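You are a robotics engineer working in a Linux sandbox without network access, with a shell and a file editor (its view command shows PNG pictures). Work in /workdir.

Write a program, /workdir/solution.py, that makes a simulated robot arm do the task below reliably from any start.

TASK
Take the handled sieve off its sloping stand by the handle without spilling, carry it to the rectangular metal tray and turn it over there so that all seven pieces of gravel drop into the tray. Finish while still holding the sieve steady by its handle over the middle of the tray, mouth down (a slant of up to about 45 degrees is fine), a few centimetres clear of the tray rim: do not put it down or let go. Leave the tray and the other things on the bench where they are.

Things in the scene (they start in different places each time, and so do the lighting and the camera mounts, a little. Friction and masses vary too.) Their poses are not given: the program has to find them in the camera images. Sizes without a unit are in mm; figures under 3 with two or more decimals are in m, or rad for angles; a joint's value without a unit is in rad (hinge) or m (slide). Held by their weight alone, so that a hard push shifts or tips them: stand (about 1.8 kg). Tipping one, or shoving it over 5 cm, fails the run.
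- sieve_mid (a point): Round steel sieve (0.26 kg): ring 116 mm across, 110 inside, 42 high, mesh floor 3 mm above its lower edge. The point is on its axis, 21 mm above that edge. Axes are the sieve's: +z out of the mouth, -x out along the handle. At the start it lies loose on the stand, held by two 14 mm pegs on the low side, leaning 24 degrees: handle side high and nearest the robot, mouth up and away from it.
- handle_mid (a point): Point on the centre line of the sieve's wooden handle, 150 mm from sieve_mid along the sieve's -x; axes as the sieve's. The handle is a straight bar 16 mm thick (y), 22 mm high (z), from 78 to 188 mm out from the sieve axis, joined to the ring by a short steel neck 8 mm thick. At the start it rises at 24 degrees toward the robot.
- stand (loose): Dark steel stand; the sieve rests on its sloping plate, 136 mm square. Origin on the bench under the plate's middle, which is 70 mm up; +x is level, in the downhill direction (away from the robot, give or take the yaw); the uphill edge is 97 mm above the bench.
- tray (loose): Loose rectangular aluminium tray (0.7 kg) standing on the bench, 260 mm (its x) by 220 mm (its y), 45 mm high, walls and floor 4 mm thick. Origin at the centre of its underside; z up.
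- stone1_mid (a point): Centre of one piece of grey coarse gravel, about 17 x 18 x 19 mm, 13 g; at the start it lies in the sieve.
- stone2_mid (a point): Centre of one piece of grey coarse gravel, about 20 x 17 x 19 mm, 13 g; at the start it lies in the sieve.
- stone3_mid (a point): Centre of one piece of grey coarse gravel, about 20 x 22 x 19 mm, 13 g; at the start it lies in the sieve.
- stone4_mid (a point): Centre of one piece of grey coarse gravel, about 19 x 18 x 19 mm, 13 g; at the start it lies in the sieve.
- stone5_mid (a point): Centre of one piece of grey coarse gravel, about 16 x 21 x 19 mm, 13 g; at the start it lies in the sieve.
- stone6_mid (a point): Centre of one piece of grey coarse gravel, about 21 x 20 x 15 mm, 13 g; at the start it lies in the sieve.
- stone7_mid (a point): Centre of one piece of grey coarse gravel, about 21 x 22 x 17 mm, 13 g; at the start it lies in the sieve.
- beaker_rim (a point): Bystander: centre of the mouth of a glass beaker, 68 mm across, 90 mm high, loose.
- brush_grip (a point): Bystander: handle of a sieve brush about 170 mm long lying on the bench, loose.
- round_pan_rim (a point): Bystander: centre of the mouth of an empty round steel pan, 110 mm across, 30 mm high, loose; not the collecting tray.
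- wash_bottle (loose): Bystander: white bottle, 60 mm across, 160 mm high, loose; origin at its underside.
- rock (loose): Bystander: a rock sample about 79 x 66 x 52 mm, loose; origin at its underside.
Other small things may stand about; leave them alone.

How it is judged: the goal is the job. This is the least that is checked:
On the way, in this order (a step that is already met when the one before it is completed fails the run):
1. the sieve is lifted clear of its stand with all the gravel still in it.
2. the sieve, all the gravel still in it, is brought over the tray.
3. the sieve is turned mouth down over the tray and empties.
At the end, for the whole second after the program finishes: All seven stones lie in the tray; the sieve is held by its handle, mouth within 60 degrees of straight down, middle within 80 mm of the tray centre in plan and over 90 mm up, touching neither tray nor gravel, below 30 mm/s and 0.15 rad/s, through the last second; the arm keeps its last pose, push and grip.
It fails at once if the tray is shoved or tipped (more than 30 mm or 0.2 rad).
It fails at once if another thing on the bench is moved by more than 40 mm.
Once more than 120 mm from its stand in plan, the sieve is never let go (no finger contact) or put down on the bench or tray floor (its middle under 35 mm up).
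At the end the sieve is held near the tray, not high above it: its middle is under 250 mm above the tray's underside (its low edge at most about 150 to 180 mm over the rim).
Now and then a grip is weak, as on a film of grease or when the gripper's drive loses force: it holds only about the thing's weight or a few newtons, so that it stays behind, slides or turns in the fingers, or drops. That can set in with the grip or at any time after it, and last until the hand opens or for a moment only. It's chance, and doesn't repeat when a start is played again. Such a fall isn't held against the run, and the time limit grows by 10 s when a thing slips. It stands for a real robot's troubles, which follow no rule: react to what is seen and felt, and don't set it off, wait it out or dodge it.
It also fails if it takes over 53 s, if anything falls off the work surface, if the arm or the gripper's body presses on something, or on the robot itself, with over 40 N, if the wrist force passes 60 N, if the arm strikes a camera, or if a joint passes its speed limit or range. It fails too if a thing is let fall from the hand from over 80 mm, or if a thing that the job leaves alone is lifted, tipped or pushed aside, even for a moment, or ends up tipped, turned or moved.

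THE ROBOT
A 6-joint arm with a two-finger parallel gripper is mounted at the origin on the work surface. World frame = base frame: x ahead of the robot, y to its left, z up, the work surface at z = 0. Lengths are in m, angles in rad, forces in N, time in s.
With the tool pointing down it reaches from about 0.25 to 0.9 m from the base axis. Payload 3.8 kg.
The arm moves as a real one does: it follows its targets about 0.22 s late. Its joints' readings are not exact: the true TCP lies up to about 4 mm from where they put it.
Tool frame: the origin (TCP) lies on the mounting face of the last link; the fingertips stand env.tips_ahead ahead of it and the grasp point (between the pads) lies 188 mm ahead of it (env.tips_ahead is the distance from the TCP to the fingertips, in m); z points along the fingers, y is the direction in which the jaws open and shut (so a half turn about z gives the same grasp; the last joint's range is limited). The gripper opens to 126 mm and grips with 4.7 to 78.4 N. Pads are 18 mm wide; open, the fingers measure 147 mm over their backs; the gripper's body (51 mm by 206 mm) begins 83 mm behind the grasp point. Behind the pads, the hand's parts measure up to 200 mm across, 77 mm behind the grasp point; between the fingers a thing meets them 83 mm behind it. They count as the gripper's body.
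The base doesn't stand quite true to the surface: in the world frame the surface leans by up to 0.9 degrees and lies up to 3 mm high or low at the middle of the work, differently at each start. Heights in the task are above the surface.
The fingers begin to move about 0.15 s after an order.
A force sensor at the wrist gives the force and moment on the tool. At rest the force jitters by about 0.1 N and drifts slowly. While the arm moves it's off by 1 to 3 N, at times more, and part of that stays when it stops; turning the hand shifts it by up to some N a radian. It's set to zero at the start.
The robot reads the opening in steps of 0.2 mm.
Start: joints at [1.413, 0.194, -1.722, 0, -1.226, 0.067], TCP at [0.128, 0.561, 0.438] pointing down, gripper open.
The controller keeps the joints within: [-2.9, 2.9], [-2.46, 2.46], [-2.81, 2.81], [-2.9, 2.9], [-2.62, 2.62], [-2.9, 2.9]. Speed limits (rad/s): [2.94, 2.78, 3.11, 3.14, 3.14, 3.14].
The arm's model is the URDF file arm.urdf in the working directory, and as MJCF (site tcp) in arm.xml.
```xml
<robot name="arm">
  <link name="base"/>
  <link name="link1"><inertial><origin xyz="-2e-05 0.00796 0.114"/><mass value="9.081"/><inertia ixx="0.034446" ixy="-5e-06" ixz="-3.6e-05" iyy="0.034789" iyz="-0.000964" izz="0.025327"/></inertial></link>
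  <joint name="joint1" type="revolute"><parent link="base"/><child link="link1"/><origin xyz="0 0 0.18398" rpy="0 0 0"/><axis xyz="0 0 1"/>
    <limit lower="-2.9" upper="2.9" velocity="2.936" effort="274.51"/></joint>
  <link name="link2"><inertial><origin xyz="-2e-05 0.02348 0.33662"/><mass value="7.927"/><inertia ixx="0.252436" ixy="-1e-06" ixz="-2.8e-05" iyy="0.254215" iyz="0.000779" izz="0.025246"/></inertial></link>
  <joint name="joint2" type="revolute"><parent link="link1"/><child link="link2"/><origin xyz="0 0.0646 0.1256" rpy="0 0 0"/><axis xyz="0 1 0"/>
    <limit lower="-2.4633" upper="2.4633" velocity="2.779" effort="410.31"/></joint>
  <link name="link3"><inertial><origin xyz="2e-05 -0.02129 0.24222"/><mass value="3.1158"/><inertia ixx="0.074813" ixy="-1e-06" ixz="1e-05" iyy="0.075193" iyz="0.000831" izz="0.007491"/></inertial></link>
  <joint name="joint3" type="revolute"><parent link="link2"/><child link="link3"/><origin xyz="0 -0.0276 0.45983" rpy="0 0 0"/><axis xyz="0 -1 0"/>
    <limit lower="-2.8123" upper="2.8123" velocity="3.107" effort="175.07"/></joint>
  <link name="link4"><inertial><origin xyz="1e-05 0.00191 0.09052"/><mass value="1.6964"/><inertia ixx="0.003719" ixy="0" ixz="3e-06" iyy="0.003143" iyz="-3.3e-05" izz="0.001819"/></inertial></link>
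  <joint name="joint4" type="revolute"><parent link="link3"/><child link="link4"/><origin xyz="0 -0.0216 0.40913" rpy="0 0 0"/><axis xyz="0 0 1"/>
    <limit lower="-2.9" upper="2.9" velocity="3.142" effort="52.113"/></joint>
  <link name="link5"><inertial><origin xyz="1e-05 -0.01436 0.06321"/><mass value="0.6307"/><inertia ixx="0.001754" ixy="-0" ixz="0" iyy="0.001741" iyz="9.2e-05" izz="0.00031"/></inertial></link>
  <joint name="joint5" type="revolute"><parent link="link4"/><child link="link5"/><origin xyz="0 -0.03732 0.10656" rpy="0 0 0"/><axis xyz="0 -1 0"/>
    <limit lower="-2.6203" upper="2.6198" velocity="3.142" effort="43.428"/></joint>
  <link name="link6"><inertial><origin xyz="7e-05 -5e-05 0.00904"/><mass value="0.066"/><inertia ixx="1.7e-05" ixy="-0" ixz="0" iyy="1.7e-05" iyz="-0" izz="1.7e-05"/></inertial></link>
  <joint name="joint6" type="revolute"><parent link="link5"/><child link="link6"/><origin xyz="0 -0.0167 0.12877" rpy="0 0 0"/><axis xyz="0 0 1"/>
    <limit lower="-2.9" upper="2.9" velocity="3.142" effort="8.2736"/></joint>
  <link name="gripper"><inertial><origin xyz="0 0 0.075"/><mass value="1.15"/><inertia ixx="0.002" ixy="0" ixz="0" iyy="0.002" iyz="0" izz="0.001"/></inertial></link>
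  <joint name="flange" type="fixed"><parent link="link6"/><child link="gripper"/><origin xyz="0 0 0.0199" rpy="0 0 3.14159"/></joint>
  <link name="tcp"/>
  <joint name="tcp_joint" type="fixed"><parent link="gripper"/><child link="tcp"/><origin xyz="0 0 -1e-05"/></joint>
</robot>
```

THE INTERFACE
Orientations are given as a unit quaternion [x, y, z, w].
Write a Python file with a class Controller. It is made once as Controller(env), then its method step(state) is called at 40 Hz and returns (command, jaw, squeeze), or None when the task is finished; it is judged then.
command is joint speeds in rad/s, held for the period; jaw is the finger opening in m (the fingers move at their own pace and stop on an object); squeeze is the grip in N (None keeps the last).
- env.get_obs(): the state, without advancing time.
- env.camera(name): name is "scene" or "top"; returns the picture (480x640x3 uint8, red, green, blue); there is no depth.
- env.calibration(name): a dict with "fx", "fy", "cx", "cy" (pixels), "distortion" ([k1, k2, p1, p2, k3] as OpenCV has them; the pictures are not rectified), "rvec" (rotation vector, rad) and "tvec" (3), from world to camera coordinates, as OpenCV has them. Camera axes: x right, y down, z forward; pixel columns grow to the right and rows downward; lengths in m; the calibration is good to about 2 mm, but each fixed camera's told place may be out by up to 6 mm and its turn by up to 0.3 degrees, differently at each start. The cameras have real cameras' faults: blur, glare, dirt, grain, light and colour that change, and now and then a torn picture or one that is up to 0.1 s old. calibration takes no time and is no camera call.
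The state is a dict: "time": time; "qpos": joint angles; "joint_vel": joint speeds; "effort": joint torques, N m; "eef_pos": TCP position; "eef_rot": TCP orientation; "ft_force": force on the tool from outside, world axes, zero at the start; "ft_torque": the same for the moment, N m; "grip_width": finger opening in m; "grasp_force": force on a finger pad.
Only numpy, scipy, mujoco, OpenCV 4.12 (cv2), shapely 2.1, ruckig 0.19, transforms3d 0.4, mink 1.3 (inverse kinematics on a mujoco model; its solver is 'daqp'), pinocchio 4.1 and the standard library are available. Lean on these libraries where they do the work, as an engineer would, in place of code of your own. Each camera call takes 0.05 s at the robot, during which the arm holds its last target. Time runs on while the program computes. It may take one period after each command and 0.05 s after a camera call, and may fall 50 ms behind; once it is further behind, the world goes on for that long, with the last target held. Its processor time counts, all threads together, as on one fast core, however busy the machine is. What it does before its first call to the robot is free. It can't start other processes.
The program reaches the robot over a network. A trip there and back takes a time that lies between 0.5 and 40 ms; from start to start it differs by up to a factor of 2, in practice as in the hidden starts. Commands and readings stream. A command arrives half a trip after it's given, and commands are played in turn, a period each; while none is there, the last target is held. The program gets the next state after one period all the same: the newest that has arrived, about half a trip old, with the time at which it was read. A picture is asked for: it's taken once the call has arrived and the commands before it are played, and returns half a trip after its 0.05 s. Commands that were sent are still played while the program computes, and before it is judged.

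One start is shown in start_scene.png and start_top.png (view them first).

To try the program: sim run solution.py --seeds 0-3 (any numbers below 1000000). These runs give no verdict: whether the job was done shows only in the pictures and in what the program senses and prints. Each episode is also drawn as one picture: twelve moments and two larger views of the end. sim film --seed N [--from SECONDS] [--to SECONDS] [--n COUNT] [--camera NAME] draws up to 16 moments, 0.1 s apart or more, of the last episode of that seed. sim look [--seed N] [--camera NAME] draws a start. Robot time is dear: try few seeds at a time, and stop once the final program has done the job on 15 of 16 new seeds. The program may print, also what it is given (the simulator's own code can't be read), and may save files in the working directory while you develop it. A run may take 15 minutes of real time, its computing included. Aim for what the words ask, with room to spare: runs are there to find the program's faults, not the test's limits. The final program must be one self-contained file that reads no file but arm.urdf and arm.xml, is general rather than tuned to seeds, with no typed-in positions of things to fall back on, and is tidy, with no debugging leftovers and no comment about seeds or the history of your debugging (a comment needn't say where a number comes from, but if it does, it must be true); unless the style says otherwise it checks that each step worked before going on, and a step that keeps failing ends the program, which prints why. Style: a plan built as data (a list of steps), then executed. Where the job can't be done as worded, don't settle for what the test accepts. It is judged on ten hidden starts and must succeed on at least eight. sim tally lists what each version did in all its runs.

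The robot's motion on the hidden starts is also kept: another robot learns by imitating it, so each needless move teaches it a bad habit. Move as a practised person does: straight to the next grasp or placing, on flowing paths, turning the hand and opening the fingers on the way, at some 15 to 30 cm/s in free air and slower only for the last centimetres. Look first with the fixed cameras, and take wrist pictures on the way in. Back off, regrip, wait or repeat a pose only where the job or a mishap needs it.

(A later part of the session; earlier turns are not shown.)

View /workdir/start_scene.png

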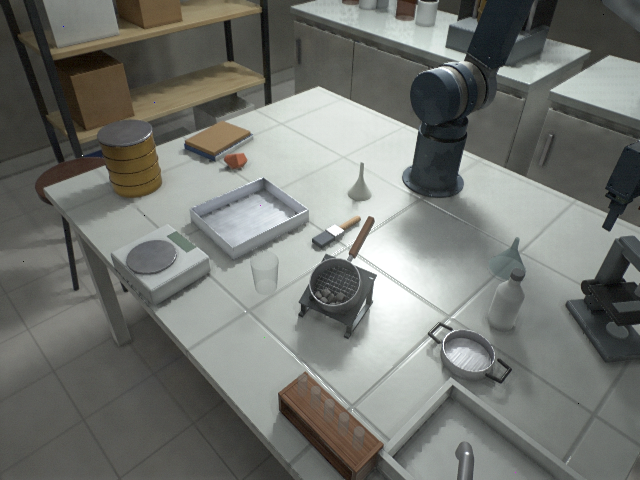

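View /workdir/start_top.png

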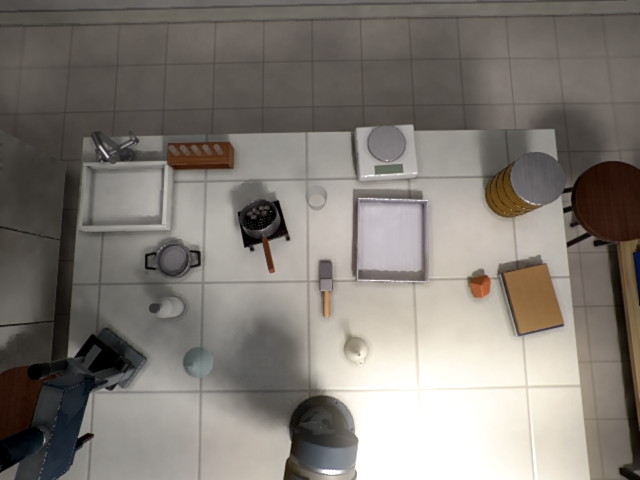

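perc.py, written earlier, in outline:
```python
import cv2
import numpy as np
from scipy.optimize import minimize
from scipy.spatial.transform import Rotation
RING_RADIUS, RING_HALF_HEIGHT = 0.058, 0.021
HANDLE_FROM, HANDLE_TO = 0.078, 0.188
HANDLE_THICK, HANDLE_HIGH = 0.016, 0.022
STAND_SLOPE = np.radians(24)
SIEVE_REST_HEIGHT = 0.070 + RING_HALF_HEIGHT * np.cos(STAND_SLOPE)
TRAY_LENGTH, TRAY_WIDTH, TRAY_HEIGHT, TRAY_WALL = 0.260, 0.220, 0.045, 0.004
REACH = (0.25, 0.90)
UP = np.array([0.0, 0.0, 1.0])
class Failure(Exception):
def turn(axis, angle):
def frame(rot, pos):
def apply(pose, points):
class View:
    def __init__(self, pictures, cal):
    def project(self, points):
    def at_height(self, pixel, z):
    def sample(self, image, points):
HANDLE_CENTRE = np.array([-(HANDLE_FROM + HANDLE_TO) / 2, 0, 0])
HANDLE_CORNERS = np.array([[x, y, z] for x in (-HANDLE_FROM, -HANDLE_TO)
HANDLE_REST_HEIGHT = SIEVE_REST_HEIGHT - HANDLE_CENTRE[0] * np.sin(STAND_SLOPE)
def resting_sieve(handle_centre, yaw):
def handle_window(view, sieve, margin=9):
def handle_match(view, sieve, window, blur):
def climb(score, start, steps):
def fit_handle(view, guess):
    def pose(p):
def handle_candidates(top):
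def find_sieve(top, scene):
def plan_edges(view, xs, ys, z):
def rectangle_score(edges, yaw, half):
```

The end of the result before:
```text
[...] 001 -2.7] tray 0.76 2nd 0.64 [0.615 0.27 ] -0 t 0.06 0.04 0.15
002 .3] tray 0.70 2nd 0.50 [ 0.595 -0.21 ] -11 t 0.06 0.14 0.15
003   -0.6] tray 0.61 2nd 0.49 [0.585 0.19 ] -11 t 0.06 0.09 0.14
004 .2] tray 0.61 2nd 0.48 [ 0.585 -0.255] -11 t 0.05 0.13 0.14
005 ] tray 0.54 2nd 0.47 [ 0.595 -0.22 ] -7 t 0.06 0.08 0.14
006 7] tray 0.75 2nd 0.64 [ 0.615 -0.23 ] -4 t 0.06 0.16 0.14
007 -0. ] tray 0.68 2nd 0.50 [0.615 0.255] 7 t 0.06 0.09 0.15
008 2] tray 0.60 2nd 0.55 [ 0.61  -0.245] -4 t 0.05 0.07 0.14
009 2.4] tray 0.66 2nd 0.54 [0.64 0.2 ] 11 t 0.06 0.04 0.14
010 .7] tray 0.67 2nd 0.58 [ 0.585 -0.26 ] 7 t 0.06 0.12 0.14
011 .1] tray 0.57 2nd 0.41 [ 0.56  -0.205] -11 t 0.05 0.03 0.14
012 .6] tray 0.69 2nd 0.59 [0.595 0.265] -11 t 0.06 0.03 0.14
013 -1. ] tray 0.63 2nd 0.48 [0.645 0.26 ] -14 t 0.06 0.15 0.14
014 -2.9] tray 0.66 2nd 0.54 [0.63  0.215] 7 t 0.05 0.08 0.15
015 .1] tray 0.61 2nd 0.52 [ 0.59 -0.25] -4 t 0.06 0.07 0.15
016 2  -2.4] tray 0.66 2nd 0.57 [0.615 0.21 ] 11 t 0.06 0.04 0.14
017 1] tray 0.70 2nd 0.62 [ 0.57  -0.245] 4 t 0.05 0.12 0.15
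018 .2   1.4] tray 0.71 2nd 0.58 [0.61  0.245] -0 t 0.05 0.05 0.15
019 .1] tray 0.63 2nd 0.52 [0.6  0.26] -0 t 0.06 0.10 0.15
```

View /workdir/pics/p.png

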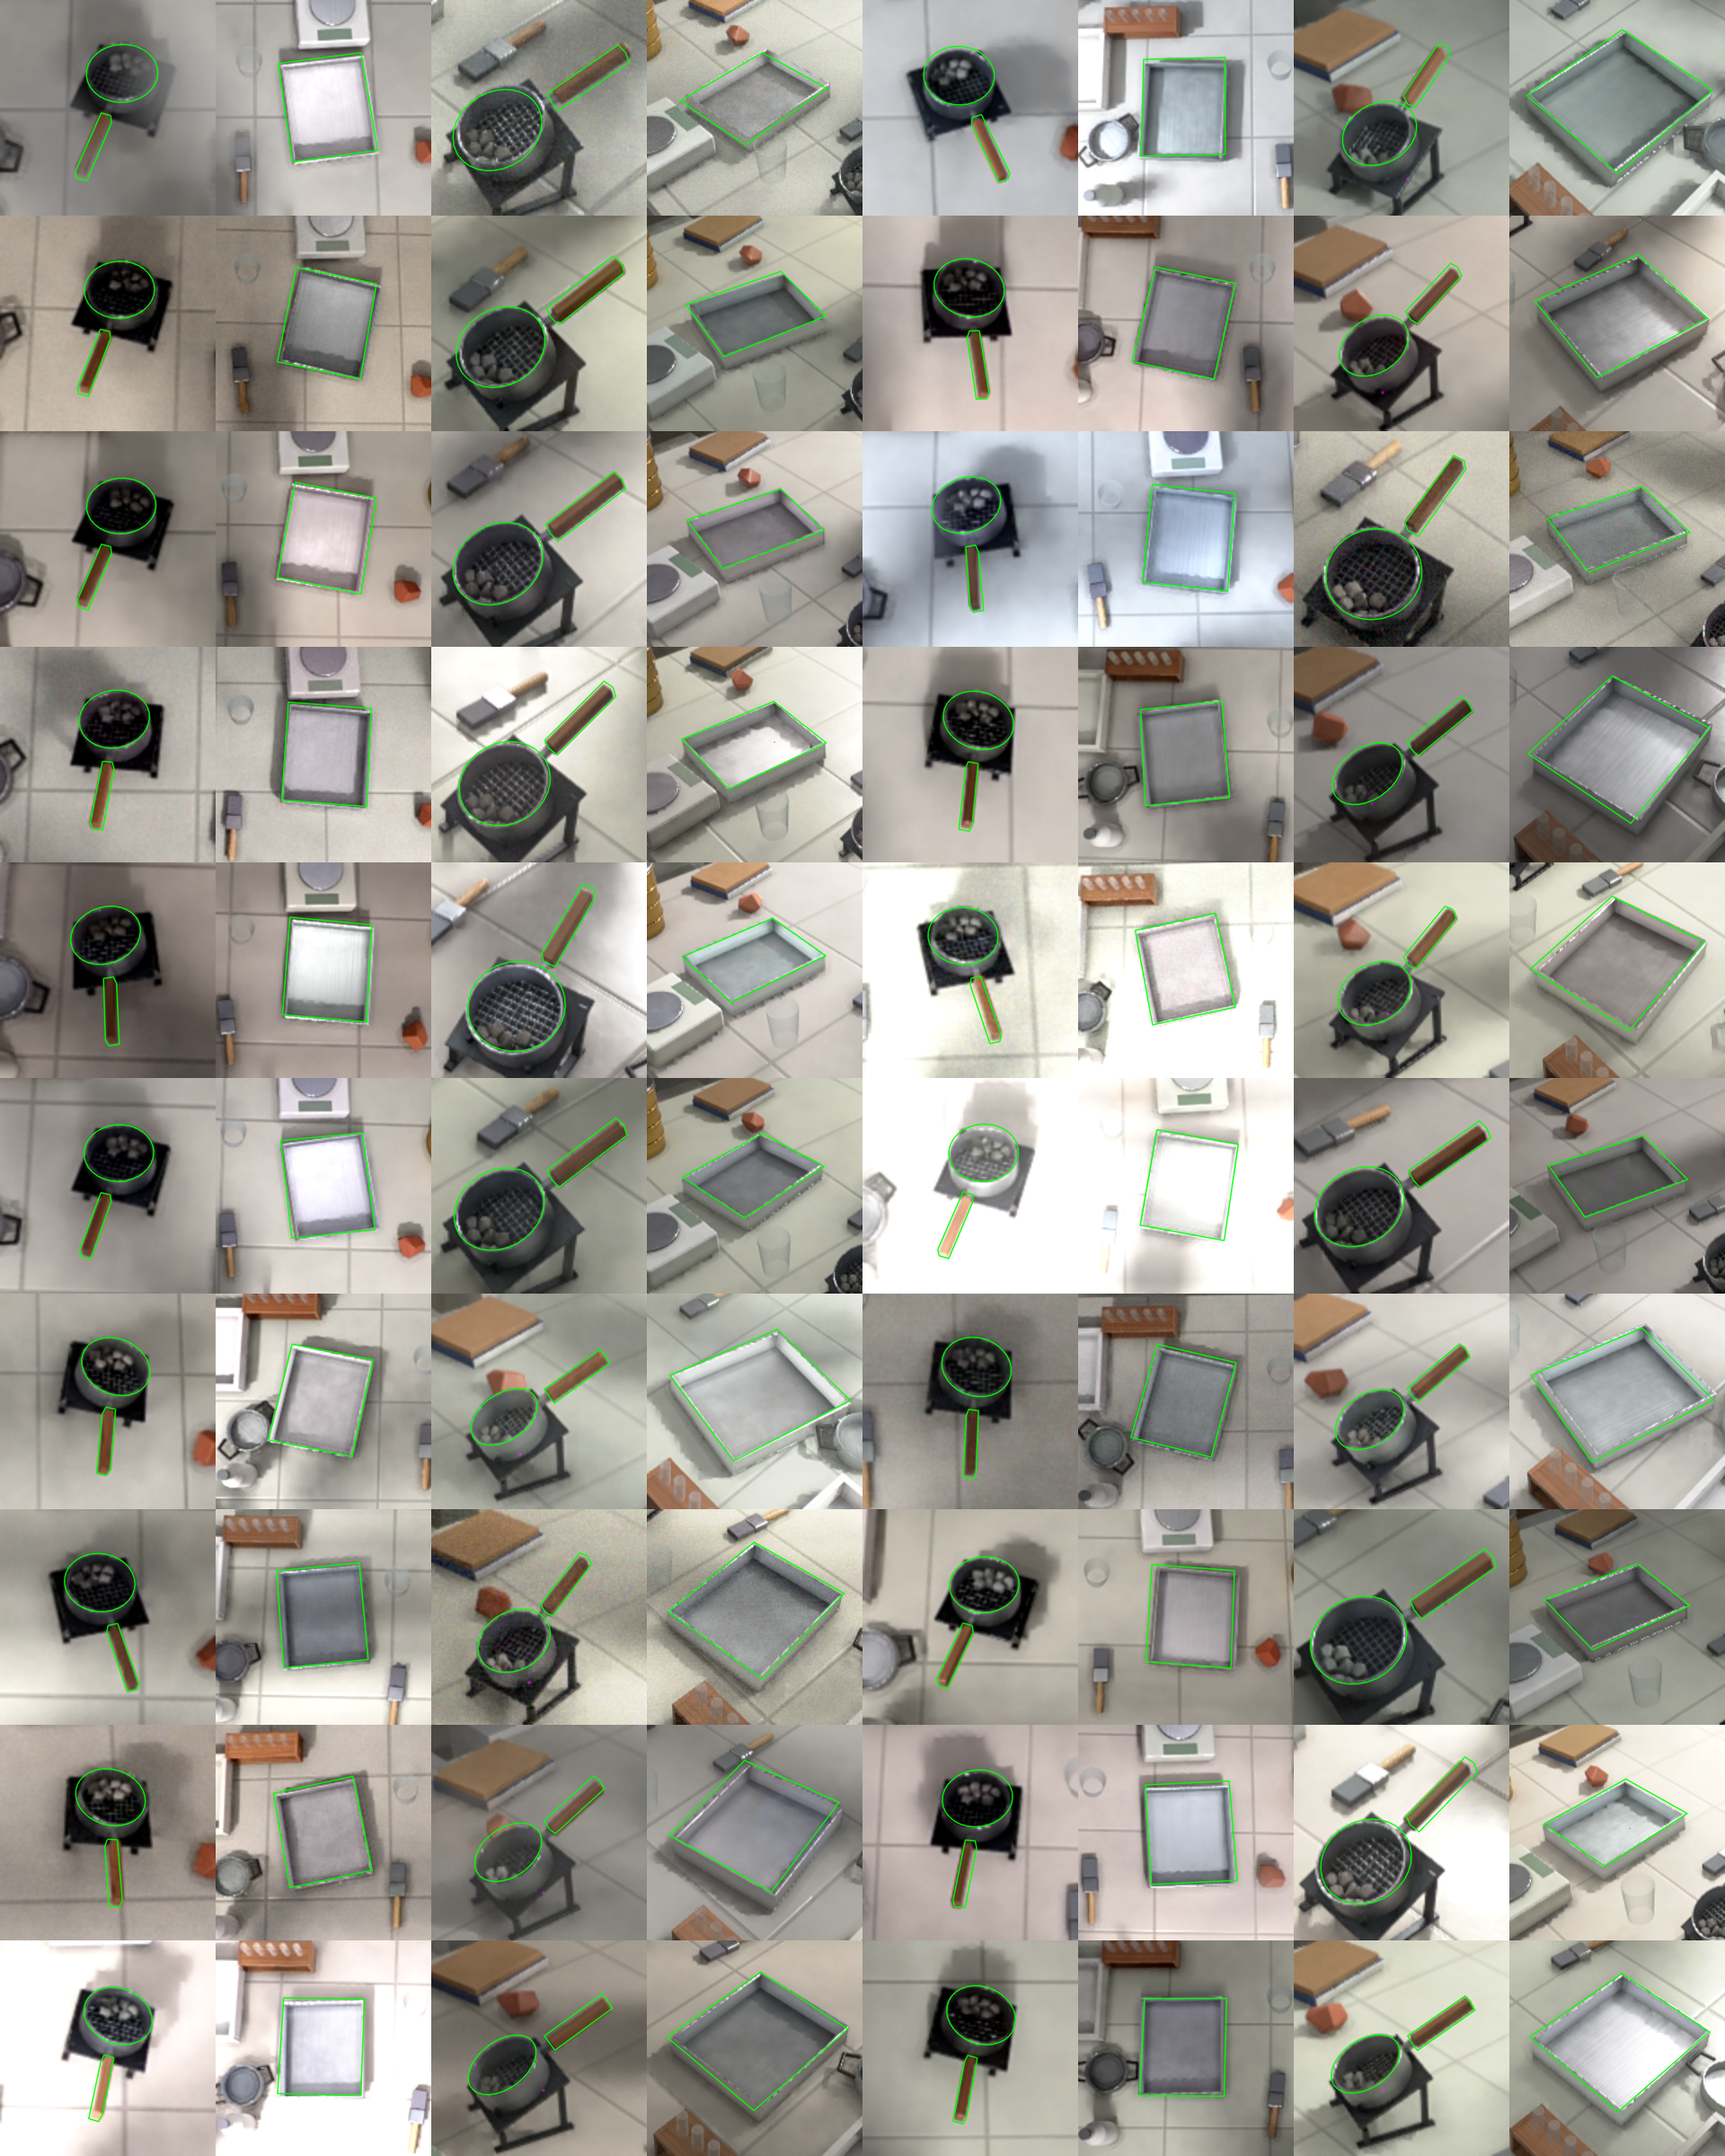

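```bash
cd /workdir; cat > mot.py <<'E'
from perc import *
import mink, mujoco, ruckig
from dataclasses import dataclass
from scipy.interpolate import BSpline, CubicSpline
from scipy.ndimage import gaussian_filter1d, maximum_filter1d

PERIOD = 0.025
GRASP_AHEAD = 0.188
WRIST_BEHIND = 0.149
JOINT_RANGE = np.array([2.9, 2.46, 2.81, 2.9, 2.62, 2.9]) - 0.05
JOINT_SPEED = 1.5
GRIP_OUT = 0.135
WRIST_ROOM = 0.27
CARRY_HEIGHT, POUR_HEIGHT = 0.185, 0.128
POUR_PITCH = np.radians(28)

class Arm:
    def __init__(self):
        self.config = mink.Configuration(mujoco.MjModel.from_xml_path("arm.xml"))
        self.task = mink.FrameTask("tcp", "site", position_cost=1.0, orientation_cost=0.3, lm_damping=0.1)

    def hand(self, q):
        self.config.update(q)
        return self.config.get_transform_frame_to_world("tcp", "site").as_matrix() @ shift(0, 0, GRASP_AHEAD)

    def joints(self, hand, near):
        self.config.update(near)
        self.task.set_target(mink.SE3.from_matrix(hand @ shift(0, 0, -GRASP_AHEAD)))
        for _ in range(60):
            step = mink.solve_ik(self.config, [self.task], 1.0, "daqp", damping=1e-6, limits=[])
            self.config.integrate_inplace(step, min(1.0, 0.4 / (np.abs(step).max() + 1e-9)))
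            if np.abs(step).max() < 1e-3:
                return self.config.q
        raise Failure("a pose is out of reach")

def shift(*xyz):
    return frame(np.eye(3), xyz)

def wrist(hand):
    return apply(hand, np.array([0, 0, -GRASP_AHEAD - WRIST_BEHIND]))

HAND_AXES = np.array([[0,0,1.],[1,0,0],[0,1,0]])  # fingers along +x, jaws along z

def choose_grip(sieve):
    for skew in sorted(np.radians(np.arange(-45, 46, 2.5)), key=abs):
        grip = frame(turn("z", skew) @ HAND_AXES, [-GRIP_OUT, 0, 0.002])
        back = entry(skew)
        if np.hypot(*wrist(sieve @ grip @ shift(0, 0, -back))[:2]) > WRIST_ROOM:
            return grip, skew
def entry(skew):
    along=HANDLE_TO-GRIP_OUT
    return min(along, 0.02/max(abs(np.sin(skew)),1e-3))+0.025
E
cat > k.py <<'E'
from mot import *
import pickle
np.set_printoptions(precision=2,suppress=True,linewidth=200)
A=Arm();q0=np.array([1.413, 0.194, -1.722, 0, -1.226, 0.067])
P=pickle.load(open('poses.pkl','rb'))
for k in ['000','005','015','001','018','019']:
    S,T=P[k];g,b=choose_grip(S);print(k,'skew',np.degrees(b),'wrist',wrist(S@g))
    for flip in (0,np.pi):
        G=g@frame(turn('z',flip),[0,0,0]);H=S@G
        w=wrist(H);side=np.sign(np.cross(w,H[:3,2])[2])
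        q=A.joints(H,np.array([np.arctan2(w[1],w[0]),0,-2.5,side*1.7,-1.4,0]))
        print('  ',q)
    qa=A.joints(shift(0,0,.13)@S@g@shift(0,0,-.07),q)
    print(np.array([A.hand(q0+(qa-q0)*u)[:3,3] for u in np.linspace(0,1,11)]).T)
E
python k.py
```

```bash
cd /workdir; cat > z2.py <<'E'
import pickle,cv2,numpy as np
from perc import *
d=pickle.load(open('data/s004.pkl','rb'))
V=[View(d[c],d[c+'_cal']) for c in('top','scene')]
a=cv2.resize(V[0].rgb[240:480,0:260,::-1].astype(np.uint8),None,fx=3.5,fy=3.5,interpolation=cv2.INTER_CUBIC)
b=cv2.resize(V[1].rgb[130:370,440:640,::-1].astype(np.uint8),None,fx=3.5,fy=3.5,interpolation=cv2.INTER_CUBIC)
cv2.imwrite('pics/z.png',np.hstack([a,b]))
E
python z2.py
```

View /workdir/pics/z.png

```text
000 skew 0.0 wrist [0.21 0.31 0.29]
   [ 0.9   0.31 -2.46 -1.78 -1.04  1.17]
   [ 0.9   0.31 -2.46 -1.78 -1.04 -1.97]
[[0.13 0.18 0.23 0.27 0.31 0.35 0.38 0.4  0.42 0.44 0.45]
 [0.56 0.52 0.48 0.44 0.4  0.37 0.33 0.31 0.28 0.26 0.25]
 [0.25 0.24 0.24 0.24 0.24 0.25 0.26 0.27 0.29 0.3  0.31]]
005 skew -12.5 wrist [0.22 0.23 0.28]
   [ 0.65  0.23 -2.58 -2.29 -0.93  1.21]
   [ 0.65  0.23 -2.58 -2.29 -0.93 -1.93]
[[0.13 0.2  0.26 0.32 0.36 0.4  0.43 0.45 0.46 0.46 0.46]
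 [0.56 0.52 0.47 0.43 0.38 0.34 0.31 0.28 0.25 0.23 0.21]
 [0.25 0.25 0.25 0.26 0.27 0.28 0.29 0.3  0.31 0.31 0.3 ]]
015 skew 0.0 wrist [0.21 0.36 0.28]
   [ 0.99  0.38 -2.36 -1.69 -1.06  1.13]
   [ 0.99  0.38 -2.36 -1.69 -1.06 -2.01]
[[0.13 0.18 0.22 0.27 0.31 0.34 0.37 0.4  0.42 0.44 0.45]
 [0.56 0.52 0.49 0.45 0.42 0.39 0.37 0.34 0.33 0.31 0.3 ]
 [0.25 0.24 0.23 0.24 0.24 0.25 0.26 0.27 0.28 0.29 0.3 ]]
001 skew 0.0 wrist [ 0.17 -0.36  0.28]
   [-1.15  0.34 -2.21  1.44 -1.15  2.21]
   [-1.15  0.34 -2.21  1.44 -1.15 -0.93]
[[ 0.13  0.23  0.3   0.36  0.41  0.44  0.46  0.47  0.47  0.45  0.4 ]
 [ 0.56  0.5   0.42  0.35  0.27  0.19  0.1   0.01 -0.09 -0.19 -0.29]
 [ 0.25  0.24  0.23  0.22  0.22  0.23  0.24  0.25  0.27  0.28  0.3 ]]
018 skew 20.0 wrist [ 0.19 -0.24  0.27]
   [-0.99  0.25 -2.42  1.79 -1.01  2.23]
   [-0.99  0.25 -2.42  1.79 -1.01 -0.91]
[[ 0.13  0.21  0.28  0.33  0.38  0.41  0.44  0.46  0.47  0.46  0.43]
 [ 0.56  0.5   0.44  0.37  0.3   0.23  0.16  0.08 -0.01 -0.11 -0.21]
 [ 0.25  0.24  0.23  0.23  0.23  0.24  0.25  0.26  0.27  0.29  0.3 ]]
019 skew 25.0 wrist [ 0.16 -0.25  0.27]
   [-1.08  0.25 -2.42  1.65 -1.11  2.26]
   [-1.08  0.25 -2.42  1.65 -1.11 -0.88]
[[ 0.13  0.22  0.28  0.33  0.37  0.4   0.42  0.43  0.44  0.43  0.4 ]
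 [ 0.56  0.49  0.42  0.34  0.27  0.2   0.13  0.06 -0.02 -0.11 -0.2 ]
 [ 0.25  0.24  0.23  0.23  0.23  0.24  0.24  0.26  0.27  0.29  0.3 ]]
```

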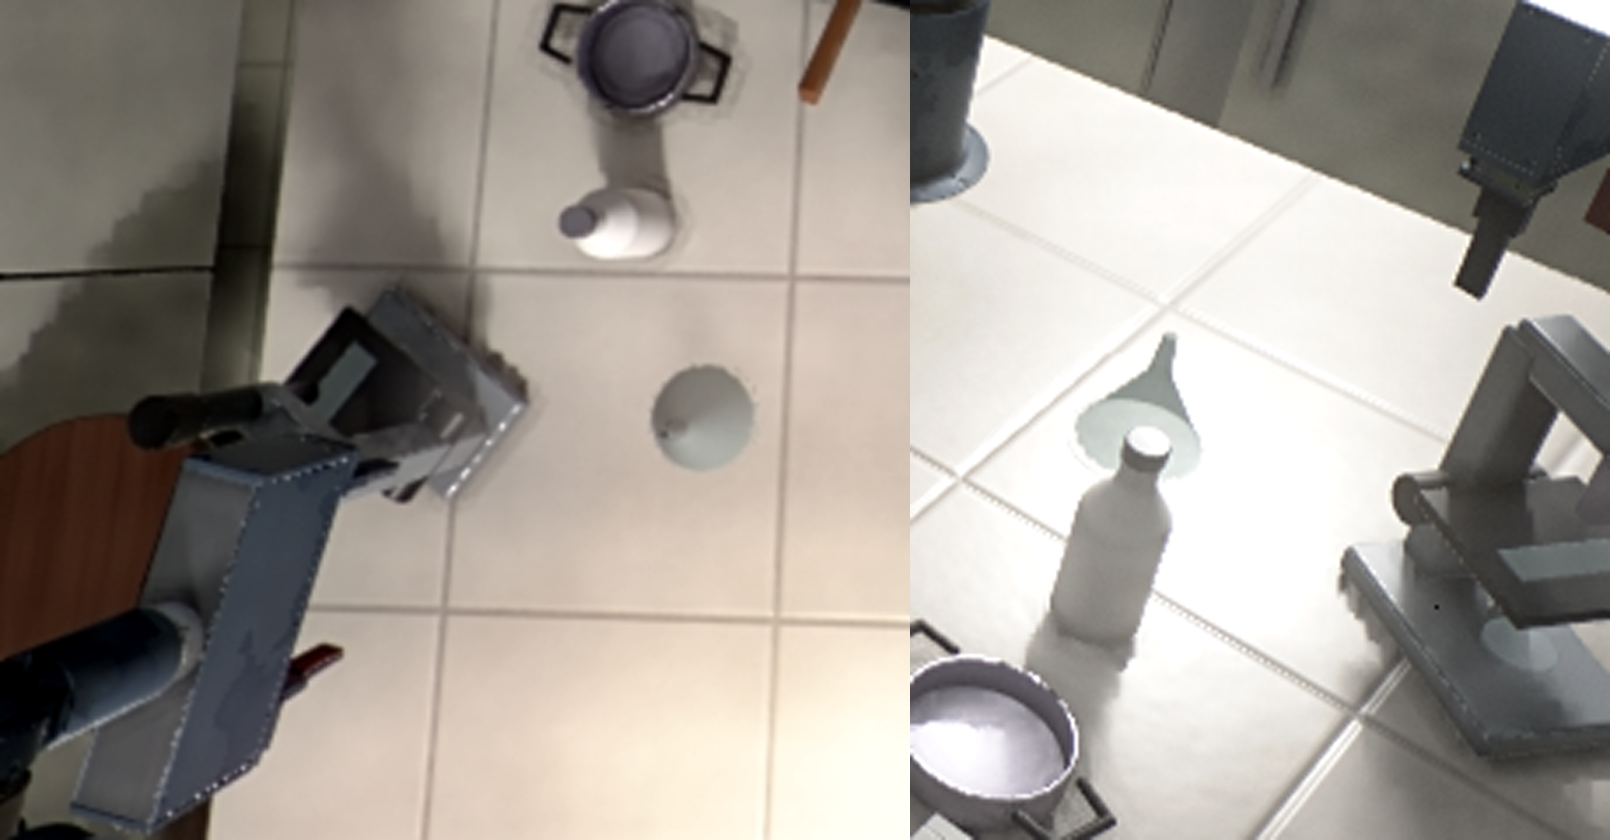

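```bash
cd /workdir; cat > mot.py <<'E'
from perc import *
import mink, mujoco, ruckig
from dataclasses import dataclass
from typing import Callable
from scipy.interpolate import BSpline, CubicSpline
from scipy.ndimage import gaussian_filter1d, maximum_filter1d

PERIOD = 0.025
GRASP_AHEAD = 0.188
WRIST_BEHIND = 0.149
JOINT_RANGE = np.array([2.9, 2.46, 2.81, 2.9, 2.62, 2.9]) - 0.05
JOINT_SPEED = 1.5
GRIP_OUT = 0.135
ENTRY = 0.085
WRIST_ROOM = 0.25
CARRY_HEIGHT, POUR_HEIGHT = 0.19, 0.128
POUR_PITCH = np.radians(28)
FAST, SLOW = 0.28, 0.08
JAW_OPEN, SQUEEZE = 0.066, 70.0


def shift(*xyz):
    return frame(np.eye(3), xyz)


def wrist(hand):
    return apply(hand, np.array([0, 0, -GRASP_AHEAD - WRIST_BEHIND]))


class Arm:
    def __init__(self):
        self.config = mink.Configuration(mujoco.MjModel.from_xml_path("arm.xml"))
        self.task = mink.FrameTask("tcp", "site", position_cost=1.0, orientation_cost=0.3, lm_damping=0.1)

    def hand(self, q):
        self.config.update(q)
        site = self.config.data.site("tcp")
        return frame(site.xmat.reshape(3, 3), site.xpos) @ shift(0, 0, GRASP_AHEAD)

    def joints(self, hand, near):
        self.config.update(near)
        self.task.set_target(mink.SE3.from_matrix(hand @ shift(0, 0, -GRASP_AHEAD)))
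        for _ in range(60):
            step = mink.solve_ik(self.config, [self.task], 1.0, "daqp", damping=1e-6, limits=[])
            self.config.integrate_inplace(step, min(1.0, 0.4 / (np.abs(step).max() + 1e-9)))
            if np.abs(step).max() < 1e-3:
                return self.config.q
        raise Failure("a pose is out of reach")


class Motion:
    """A smooth joint path shaped by key postures, played at the speeds asked for at the keys."""

    def __init__(self, arm, keys, lead=0.0):
        points = np.array([np.append(q, speed) for q, speed in keys])
        degree = min(3, len(keys) - 1)
        spans = len(keys) - degree
        knots = np.concatenate([np.zeros(degree), np.arange(spans + 1), np.full(degree, spans)])
        u = np.linspace(0, spans, 24 * spans + 1)
        samples = BSpline(knots, points, degree)(u)
        q, speed = samples[:, :6], samples[1:, 6]
        hands = np.array([arm.hand(each) for each in q])
        travel = np.linalg.norm(np.diff(hands[:, :3, 3] + lead * hands[:, :3, 2], axis=0), axis=1)
        swing = np.abs(np.diff(q, axis=0)).max(axis=1)
        lapse = ((travel / speed) ** 4 + (swing / JOINT_SPEED) ** 4) ** 0.25 + 1e-5
        clock = np.append(0, np.cumsum(gaussian_filter1d(lapse, 2, mode="nearest")))
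        self.path, self.length = CubicSpline(clock, q), clock[-1]
        self.key_times = np.interp([knots[i + 1:i + 1 + degree].mean() for i in range(len(keys))], u, clock)
        self.ramp, self.now, self.next = ruckig.Ruckig(1, PERIOD), ruckig.InputParameter(1), ruckig.OutputParameter(1)
        self.now.current_position, self.now.target_position = [0.0], [self.length]
        self.now.max_velocity, self.now.max_acceleration, self.now.max_jerk = [1.0], [2.5], [12.0]
        self.progress, self.done = 0.0, False

    def advance(self):
        self.done = self.ramp.update(self.now, self.next) != ruckig.Result.Working
        self.next.pass_to_input(self.now)
        self.progress = min(self.next.new_position[0], self.length)
        return self.path(self.progress)

    def brake(self):
        self.now.control_interface = ruckig.ControlInterface.Velocity
        self.now.max_acceleration, self.now.max_jerk = [5.0], [50.0]


LEVEL_HAND = np.array([[0, 0, 1.0], [1, 0, 0], [0, 1, 0]])  # fingers along +x, jaws along z


def choose_grip(arm, sieve):
    for skew in sorted(np.radians(np.arange(-45, 46, 2.5)), key=abs):
        grip = frame(turn("z", skew) @ LEVEL_HAND, [-GRIP_OUT, 0, 0.002])
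        if np.hypot(*wrist(sieve @ shift(-ENTRY, 0, 0) @ grip)[:2]) > WRIST_ROOM:
            break
    else:
        raise Failure("no room")
    centre = wrist(sieve @ grip)
    side = np.sign(np.cross(centre, (sieve @ grip)[:3, 2])[2])
    near = np.array([np.arctan2(centre[1], centre[0]), 0.3, -2.4, 1.7 * side, -1.1, -side])
    if side > 0:
        grip = grip @ frame(turn("z", np.pi), [0, 0, 0])
    return grip, arm.joints(sieve @ grip, near)


def reach_keys(arm, q, sieve, grip, q_grip):
    def behind(back, up=0.0):
        return arm.joints(shift(0, 0, up) @ sieve @ shift(-back, 0, 0) @ grip, q_grip)
    high = behind(ENTRY, 0.14)
    return [(q, FAST), (q + 0.45 * (high - q), FAST), (q + 0.9 * (high - q), FAST), (behind(ENTRY+0.01, 0.07), FAST), (behind(ENTRY + 0.01), 0.2),
            (behind(0.04), 0.15), (q_grip, SLOW)]


def pour_keys(arm, q, grip, tray):
    hand = arm.hand(q)
    in_hand = np.linalg.inv(grip)[:3, 3]
    start = apply(hand, in_hand)
    flip = grip[:3, 1][2] < 0
    base = LEVEL_HAND @ turn("z", np.pi * flip)
    angles0 = Rotation.from_matrix(hand[:3, :3] @ base.T).as_euler("ZYX")
    aim = tray[:3, 3] - wrist(hand)
    angles1 = np.array([np.arctan2(aim[1], aim[0]), POUR_PITCH, 0.0])
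    sense = -np.sign(q[5])
    over = tray[:3, 3] + POUR_HEIGHT * UP
    keys = [(q, SLOW)]

    def add(middle, angles, speed):
        rot = Rotation.from_euler("ZYX", angles).as_matrix() @ base
        keys.append((arm.joints(frame(rot, middle - rot @ in_hand), keys[-1][0]), speed))

    def across(part, z):
        return np.append((start + part * (over - start))[:2], z), angles0 + part * (angles1 - angles0)
    add(start + 0.025 * UP, angles0, 0.12)
    add(*across(0.0, CARRY_HEIGHT - 0.02), 0.2)
    for part, z in ((0.2, CARRY_HEIGHT), (0.45, CARRY_HEIGHT), (0.7, CARRY_HEIGHT-0.01), (0.9, POUR_HEIGHT + 0.025)):
        add(*across(part, z), FAST)
    for roll in np.radians([15, 50, 85, 120, 155, 180]):
        add(over, angles1 + [0, 0, sense * roll], 0.2)
    return keys
E
cat > k.py <<'E'
from mot import *
import pickle,time
import matplotlib; matplotlib.use('Agg'); import matplotlib.pyplot as plt
np.set_printoptions(precision=2,suppress=True,linewidth=200)
A=Arm();q0=np.array([1.413, 0.194, -1.722, 0, -1.226, 0.067])
P=pickle.load(open('poses.pkl','rb'))
def box(x,y,z0,z1,n=7): return np.array([[a,b,c] for a in np.linspace(-x,x,3) for b in np.linspace(-y,y,n) for c in np.linspace(z0,z1,n)])
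body=np.vstack([box(.026,.103,-.175,-.077,9),box(.04,.04,-.38,-.175)])
fing=np.vstack([box(.012,.005,-.08,.011)+[0,s*(JAW_OPEN/2+.005),0] for s in(-1,1)])
def cyl(p,c,r,h):
    return np.hypot(np.maximum(np.hypot(*(p[:,:2]-c).T)-r,0),np.maximum(p[:,2]-h,0)).min()
obs={'bottle':((.37,.45),.035,.165),'gfun':((.2,.38),.045,.12),'wfun':((.23,-.11),.04,.12),'micro':((.25,.68),.07,.33),'base':((0,0),.1,.4),'beaker':((.72,0),.04,.09)}
ring=np.array([[.058*np.cos(a),.058*np.sin(a),z] for a in np.arange(0,6.28,.3) for z in(-.021,.021)])
fig,ax=plt.subplots(2,3,figsize=(18,11));ax=ax.ravel()
for k,(S,T) in P.items():
    t=time.process_time()
    g,qg=choose_grip(A,S)
    M=[Motion(A,reach_keys(A,q0,S,g,qg)),Motion(A,pour_keys(A,qg,g,T),GRIP_OUT)]
    t=time.process_time()-t
    Q=[]
    for m in M:
        q=[]
        while not m.done:q.append(m.advance())
        Q.append(np.array(q))
    H=[np.array([A.hand(x) for x in q]) for q in Q]
    SS=H[1]@np.linalg.inv(g)
    pts=np.vstack([apply(h,np.vstack([body,fing])) for h in np.vstack(H)[::2]]+[apply(s,ring) for s in SS])
    f=apply(np.linalg.inv(S),np.vstack([apply(h,fing) for h in H[0]]))-HANDLE_CENTRE
    dh=np.linalg.norm(np.maximum(np.abs(f)-[.055,.008,.011],0),axis=1).min()
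    qq=np.vstack(Q)
    print(k,'skew %3.0f'%np.degrees(np.arctan2(g[1,2],g[0,2])),'T',[len(q)/40 for q in Q],'cpu %.2f'%t,{n:int(1e3*cyl(pts,*o)) for n,o in obs.items()},'handle %.0f'%(dh*1e3),'zmin %.3f'%pts[:,2].min(),np.abs(qq).max(0),'acc %.1f'%(np.abs(np.diff(qq,2,axis=0)).max()*1600))
    if k in('000','005','001','019'):
        p=np.vstack(H)[:,:3,3];ax[0].plot(p[:,1],p[:,0]);ax[0].plot(SS[:,1,3],SS[:,0,3],':');ax[1].plot(p[:,1],p[:,2]);ax[1].plot(SS[:,1,3],SS[:,2,3],':')
        ax[2].plot(np.linalg.norm(np.diff(p,axis=0),axis=1)*40);ax[3].plot(p[:,0],p[:,2])
        if k in('005','019'):ax[4+(k=='019')].plot(np.diff(qq,axis=0)*40)
for i in(0,1,3):ax[i].set_aspect('equal')
plt.tight_layout();plt.savefig('pics/k.png',dpi=90)
E
OMP_NUM_THREADS=1 python k.py
```

```text
Traceback (most recent call last):
  File "/workdir/k.py", line 3, in <module>
    import matplotlib; matplotlib.use('Agg'); import matplotlib.pyplot as plt
    ^^^^^^^^^^^^^^^^^
ModuleNotFoundError: No module named 'matplotlib'
```

```bash
cd /workdir; cat > plot.py <<'E'
import cv2,numpy as np
COL=[(200,60,20),(20,130,240),(30,160,30),(30,30,210),(170,60,150),(60,80,130),(0,0,0),(160,160,0)]
class Ax:
    def __init__(s,title=''):s.l=[];s.eq=False;s.t=title
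    def plot(s,x,y=None,*a):
        if y is None:x,y=np.arange(len(x))/40,x
        y=np.asarray(y,float)
        for c in y.reshape(len(y),-1).T:s.l.append((np.asarray(x,float),c))
    def set_aspect(s,a):s.eq=True
    def img(s,W=620,H=400):
        im=np.full((H,W,3),255,np.uint8)
        if not s.l:return im
        X=np.concatenate([l[0] for l in s.l]);Y=np.concatenate([l[1] for l in s.l])
        sx,sy=(W-60)/(np.ptp(X)+1e-9),(H-50)/(np.ptp(Y)+1e-9)
        if s.eq:sx=sy=min(sx,sy)
        fx=lambda x:50+(x-X.min())*sx;fy=lambda y:H-25-(y-Y.min())*sy
        def ticks(v):
            r=np.ptp(v)+1e-9;e=10**np.floor(np.log10(r/5));st=e*min((1,2,5,10),key=lambda m:abs(r/(m*e)-8));return np.arange(np.ceil(v.min()/st)*st,v.max(),st)
        for t in ticks(X):cv2.line(im,(int(fx(t)),0),(int(fx(t)),H-20),(225,)*3);cv2.putText(im,'%.3g'%round(t,6),(int(fx(t))-10,H-6),0,.4,(0,0,0))
        for t in ticks(Y):cv2.line(im,(45,int(fy(t))),(W,int(fy(t))),(225,)*3);cv2.putText(im,'%.3g'%round(t,6),(2,int(fy(t))+4),0,.4,(0,0,0))
        for i,(x,y) in enumerate(s.l):cv2.polylines(im,[(np.stack([fx(x),fy(y)],1)*16).astype(np.int32)],False,COL[i%8],1,cv2.LINE_AA,4)
        cv2.putText(im,s.t,(60,16),0,.5,(0,0,0));return im
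def save(ax,f,n=3,**k):cv2.imwrite(f,np.vstack([np.hstack([a.img(**k) for a in ax[i:i+n]]) for i in range(0,len(ax),n)]))
E
sed -i 's/^import matplotlib.*/from plot import */; s/^fig,ax=.*/ax=[Ax() for _ in range(6)]/; s/^plt.tight.*/save(ax,"pics\/k.png")/' k.py; OMP_NUM_THREADS=1 python k.py
```

View /workdir/pics/k.png

```text
000 skew   0 T [3.275, 4.55] cpu 0.01 {'bottle': 75, 'gfun': 54, 'wfun': 147, 'micro': 48, 'base': 207, 'beaker': 56} handle 15 zmin 0.050 [1.41 0.31 2.49 1.78 1.23 2.18] acc 8.4
001 skew   0 T [5.175, 4.95] cpu 0.01 {'bottle': 49, 'gfun': 113, 'wfun': 126, 'micro': 48, 'base': 194, 'beaker': 65} handle 16 zmin 0.046 [1.41 0.34 2.31 1.49 1.35 2.44] acc 6.8
002 skew   0 T [3.25, 4.65] cpu 0.01 {'bottle': 85, 'gfun': 45, 'wfun': 130, 'micro': 48, 'base': 179, 'beaker': 63} handle 15 zmin 0.047 [1.41 0.28 2.55 1.81 1.23 2.17] acc 8.2
003 skew   0 T [5.025, 4.725] cpu 0.01 {'bottle': 60, 'gfun': 115, 'wfun': 86, 'micro': 48, 'base': 126, 'beaker': 74} handle 15 zmin 0.045 [1.41 0.23 2.47 1.68 1.23 2.42] acc 8.2
004 skew   0 T [3.3, 4.85] cpu 0.01 {'bottle': 67, 'gfun': 54, 'wfun': 133, 'micro': 48, 'base': 208, 'beaker': 57} handle 15 zmin 0.048 [1.41 0.34 2.49 1.82 1.23 2.18] acc 8.1
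005 skew -12 T [3.675, 4.75] cpu 0.01 {'bottle': 82, 'gfun': 119, 'wfun': 114, 'micro': 48, 'base': 92, 'beaker': 55} handle 13 zmin 0.048 [1.41 0.3  2.73 2.29 1.23 2.17] acc 9.1
006 skew   0 T [3.475, 4.7] cpu 0.01 {'bottle': 88, 'gfun': 94, 'wfun': 127, 'micro': 48, 'base': 105, 'beaker': 56} handle 13 zmin 0.047 [1.41 0.29 2.72 2.23 1.23 2.15] acc 8.4
007 skew  20 T [4.675, 4.775] cpu 0.01 {'bottle': 66, 'gfun': 112, 'wfun': 28, 'micro': 48, 'base': 103, 'beaker': 66} handle 13 zmin 0.046 [1.41 0.27 2.51 1.62 1.3  2.43] acc 8.9
008 skew -10 T [3.425, 4.975] cpu 0.01 {'bottle': 90, 'gfun': 84, 'wfun': 119, 'micro': 48, 'base': 100, 'beaker': 57} handle 13 zmin 0.046 [1.41 0.29 2.72 2.2  1.23 2.16] acc 8.3
009 skew   0 T [4.925, 4.575] cpu 0.01 {'bottle': 56, 'gfun': 112, 'wfun': 90, 'micro': 48, 'base': 165, 'beaker': 54} handle 15 zmin 0.047 [1.41 0.25 2.4  1.64 1.23 2.44] acc 8.4
010 skew   0 T [3.425, 4.775] cpu 0.01 {'bottle': 71, 'gfun': 76, 'wfun': 126, 'micro': 48, 'base': 181, 'beaker': 57} handle 14 zmin 0.046 [1.41 0.29 2.56 1.99 1.23 2.18] acc 7.7
011 skew   0 T [3.125, 4.675] cpu 0.01 {'bottle': 87, 'gfun': 26, 'wfun': 112, 'micro': 48, 'base': 184, 'beaker': 79} handle 15 zmin 0.046 [1.41 0.32 2.53 1.66 1.28 2.17] acc 9.3
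012 skew  15 T [4.85, 4.975] cpu 0.01 {'bottle': 63, 'gfun': 114, 'wfun': 52, 'micro': 48, 'base': 98, 'beaker': 68} handle 14 zmin 0.047 [1.41 0.29 2.52 1.71 1.23 2.43] acc 8.3
013 skew  20 T [4.65, 4.8] cpu 0.01 {'bottle': 67, 'gfun': 112, 'wfun': 24, 'micro': 48, 'base': 106, 'beaker': 61} handle 14 zmin 0.047 [1.41 0.27 2.52 1.68 1.32 2.44] acc 9.0
014 skew   0 T [5.1, 4.75] cpu 0.01 {'bottle': 50, 'gfun': 112, 'wfun': 129, 'micro': 48, 'base': 191, 'beaker': 56} handle 15 zmin 0.046 [1.41 0.31 2.31 1.53 1.28 2.44] acc 7.5
015 skew   0 T [3.15, 4.95] cpu 0.01 {'bottle': 50, 'gfun': 39, 'wfun': 139, 'micro': 48, 'base': 222, 'beaker': 59} handle 15 zmin 0.047 [1.41 0.38 2.46 1.69 1.23 2.19] acc 9.6
016 skew   0 T [5.075, 4.9] cpu 0.01 {'bottle': 60, 'gfun': 117, 'wfun': 77, 'micro': 48, 'base': 98, 'beaker': 56} handle 14 zmin 0.045 [1.41 0.3  2.52 1.88 1.23 2.42] acc 7.9
017 skew   0 T [3.575, 4.725] cpu 0.01 {'bottle': 84, 'gfun': 109, 'wfun': 104, 'micro': 48, 'base': 101, 'beaker': 61} handle 13 zmin 0.047 [1.41 0.29 2.72 2.3  1.23 2.16] acc 8.5
018 skew  22 T [4.7, 4.825] cpu 0.01 {'bottle': 62, 'gfun': 110, 'wfun': 38, 'micro': 48, 'base': 104, 'beaker': 57} handle 13 zmin 0.045 [1.41 0.27 2.51 1.74 1.23 2.44] acc 8.8
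019 skew  28 T [4.625, 4.825] cpu 0.01 {'bottle': 65, 'gfun': 109, 'wfun': 24, 'micro': 48, 'base': 100, 'beaker': 68} handle 13 zmin 0.047 [1.41 0.28 2.51 1.61 1.31 2.43] acc 8.7
```

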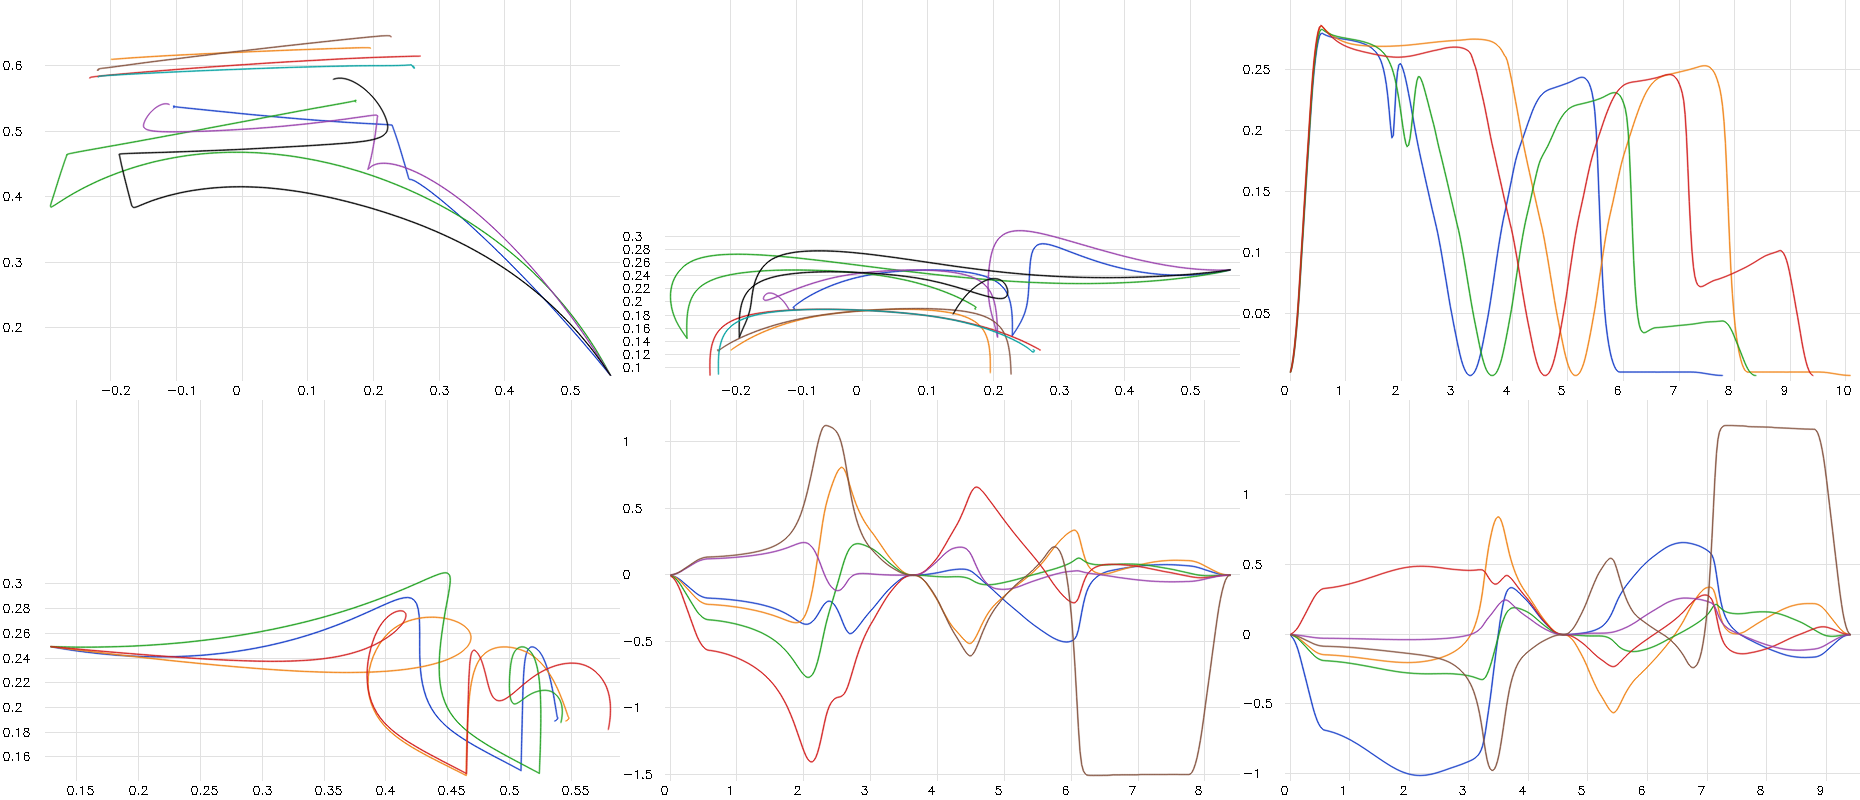

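```bash
cd /workdir; python - <<'E'
s=open('mot.py').read()
s=s.replace('''        lapse = ((travel / speed) ** 4 + (swing / JOINT_SPEED) ** 4) ** 0.25 + 1e-5
        clock = np.append(0, np.cumsum(gaussian_filter1d(lapse, 2, mode="nearest")))''','''        bend = np.linalg.norm(np.gradient(np.diff(q, axis=0), axis=0), axis=1)
        lapse = ((travel / speed) ** 4 + (swing / JOINT_SPEED) ** 4 + (bend / JOINT_BEND) ** 2) ** 0.25 + 1e-5
        clock = np.append(0, np.cumsum(gaussian_filter1d(lapse, 6, mode="nearest")))''')
s=s.replace("JOINT_SPEED = 1.5","JOINT_SPEED, JOINT_BEND = 1.3, 3.0").replace("JAW_OPEN, SQUEEZE = 0.066","JAW_OPEN, SQUEEZE = 0.072")
i=s.index("    high = behind");j=s.index("def pour_keys")
s=s[:i]+'''    high = behind(ENTRY, 0.11)
    return [(q, FAST), (q + 0.4 * (high - q), FAST), (q + 0.8 * (high - q), FAST), (behind(ENTRY + 0.005, 0.055), FAST),
            (behind(ENTRY + 0.005), 0.22), (behind(0.04), 0.16), (q_grip, SLOW)]


'''+s[j:]
i=s.index("    def across")
s=s[:i]+'''    for part, z, roll, speed in ((0.0, start[2] + 0.025, 0, 0.14), (0.0, CARRY_HEIGHT - 0.03, 0, 0.22),
                          (0.2, CARRY_HEIGHT, 0, FAST), (0.48, CARRY_HEIGHT, 0, FAST), (0.74, CARRY_HEIGHT - 0.015, 0, FAST),
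                          (0.91, POUR_HEIGHT + 0.022, 12, 0.22), (0.99, POUR_HEIGHT + 0.004, 42, 0.2),
                          *((1.0, POUR_HEIGHT, roll, 0.2) for roll in (78, 112, 146, 168, 180))):
        add(np.append((start + part * (over - start))[:2], z), angles0 + part * (angles1 - angles0) + [0, 0, sense * np.radians(roll)], speed)
    return keys
'''
open('mot.py','w').write(s)
E
OMP_NUM_THREADS=1 python k.py | cut -c1-220 | sed -n '1,2p;6p;12p;14p;16p;20p'
cat > ctl0.py <<'E'

import pickle
class Controller:
    def __init__(s, env):
        s.env=env; s.arm=Arm(); s.gen=s.run(); s.jaw=0.126; s.q=None; s.log=[]; s.pics={}
    def step(s, st):
        s.st=st
        if s.q is None: s.q=np.array(st['qpos'])
        try: q=next(s.gen)
        except StopIteration:
            pickle.dump((s.log,s.pics,s.info),open('logs/%06d.pkl'%s.id,'wb')); return None
        v=(q-s.q)/PERIOD; s.q=q
        s.log.append(dict(st,cmd=q,jaw=s.jaw))
        return v,s.jaw,SQUEEZE
    def snap(s,n):
        s.pics[n]=({c:s.env.camera(c) for c in('top','scene')},s.st)
    def run(s):
        cal={c:s.env.calibration(c) for c in('top','scene')}
        s.id=int(abs(cal["top"]["tvec"][0])*1e7)%1000000; print('id',s.id)
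        V=[View([s.env.camera(c) for _ in range(3)],cal[c]) for c in('top','scene')]
        S,T=find_sieve(*V),find_tray(*V)
        g,qg=choose_grip(s.arm,S); s.info=(S,T,g,cal)
        m=Motion(s.arm,reach_keys(s.arm,s.q,S,g,qg)); s.jaw=JAW_OPEN
        while not m.done: yield m.advance()
        for _ in range(12): yield s.q
        s.snap('pre')
        s.jaw=0.0
        for _ in range(40): yield s.q
        s.snap('grip')
        m=Motion(s.arm,pour_keys(s.arm,s.q,g,T),GRIP_OUT)
        while not m.done: yield m.advance()
        for _ in range(40): yield s.q
        s.snap('end')
E
mkdir -p logs; (cat perc.py; tail -n +2 mot.py; cat ctl0.py) > dev.py; sim run dev.py --seeds 4-4; sim run dev.py --seeds 19-19; ls pics logs
```

```text
000 skew   0 T [3.525, 4.75] cpu 0.01 {'bottle': 63, 'gfun': 54, 'wfun': 148, 'micro': 48, 'base': 207, 'beaker': 56} handle 18 zmin 0.050 [1.41 0.31 2.49 1.78 1.23 2.18] acc 3.2
001 skew   0 T [5.375, 5.1] cpu 0.01 {'bottle': 42, 'gfun': 107, 'wfun': 126, 'micro': 48, 'base': 193, 'beaker': 64} handle 19 zmin 0.046 [1.41 0.34 2.31 1.49 1.32 2.44] acc 3.2
005 skew -12 T [3.95, 4.925] cpu 0.01 {'bottle': 68, 'gfun': 109, 'wfun': 122, 'micro': 48, 'base': 94, 'beaker': 55} handle 17 zmin 0.048 [1.41 0.23 2.72 2.29 1.23 2.17] acc 3.2
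011 skew   0 T [3.375, 4.85] cpu 0.01 {'bottle': 77, 'gfun': 26, 'wfun': 113, 'micro': 48, 'base': 182, 'beaker': 79} handle 18 zmin 0.046 [1.41 0.32 2.54 1.66 1.25 2.17] acc 3.2
013 skew  20 T [4.975, 4.975] cpu 0.01 {'bottle': 60, 'gfun': 104, 'wfun': 24, 'micro': 48, 'base': 106, 'beaker': 60} handle 17 zmin 0.047 [1.41 0.23 2.51 1.63 1.29 2.44] acc 3.2
015 skew   0 T [3.4, 5.1] cpu 0.01 {'bottle': 50, 'gfun': 38, 'wfun': 140, 'micro': 48, 'base': 219, 'beaker': 58} handle 19 zmin 0.047 [1.41 0.38 2.46 1.69 1.23 2.19] acc 3.2
019 skew  28 T [4.925, 5.0] cpu 0.01 {'bottle': 59, 'gfun': 101, 'wfun': 23, 'micro': 48, 'base': 100, 'beaker': 67} handle 17 zmin 0.047 [1.41 0.28 2.51 1.6  1.28 2.43] acc 3.2
seed 4: ran (13.2 s, 0.33 s of it while the program computed)
  peaks (forces smoothed over 0.04 s; joint_speed as a share of its limit): {'wrist_N': 4.66, 'joint_speed': 0.42}
  printed:
    id 24407
seed 4 drawn, picture: /workdir/pics/film_23_4.png
1 run
seed 19: ran (14.53 s, 0.28 s of it while the program computed)
  peaks (forces smoothed over 0.04 s; joint_speed as a share of its limit): {'wrist_N': 4.23, 'joint_speed': 0.41}
  printed:
    id 165571
seed 19 drawn, picture: /workdir/pics/film_24_19.png
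1 run
logs:
024407.pkl
165571.pkl

pics:
film_23_4.png
film_24_19.png
k.png
look_1.png
m_scene0.png
m_scene12.png
m_top0.png
m_top12.png
o.png
p.png
z.png
```

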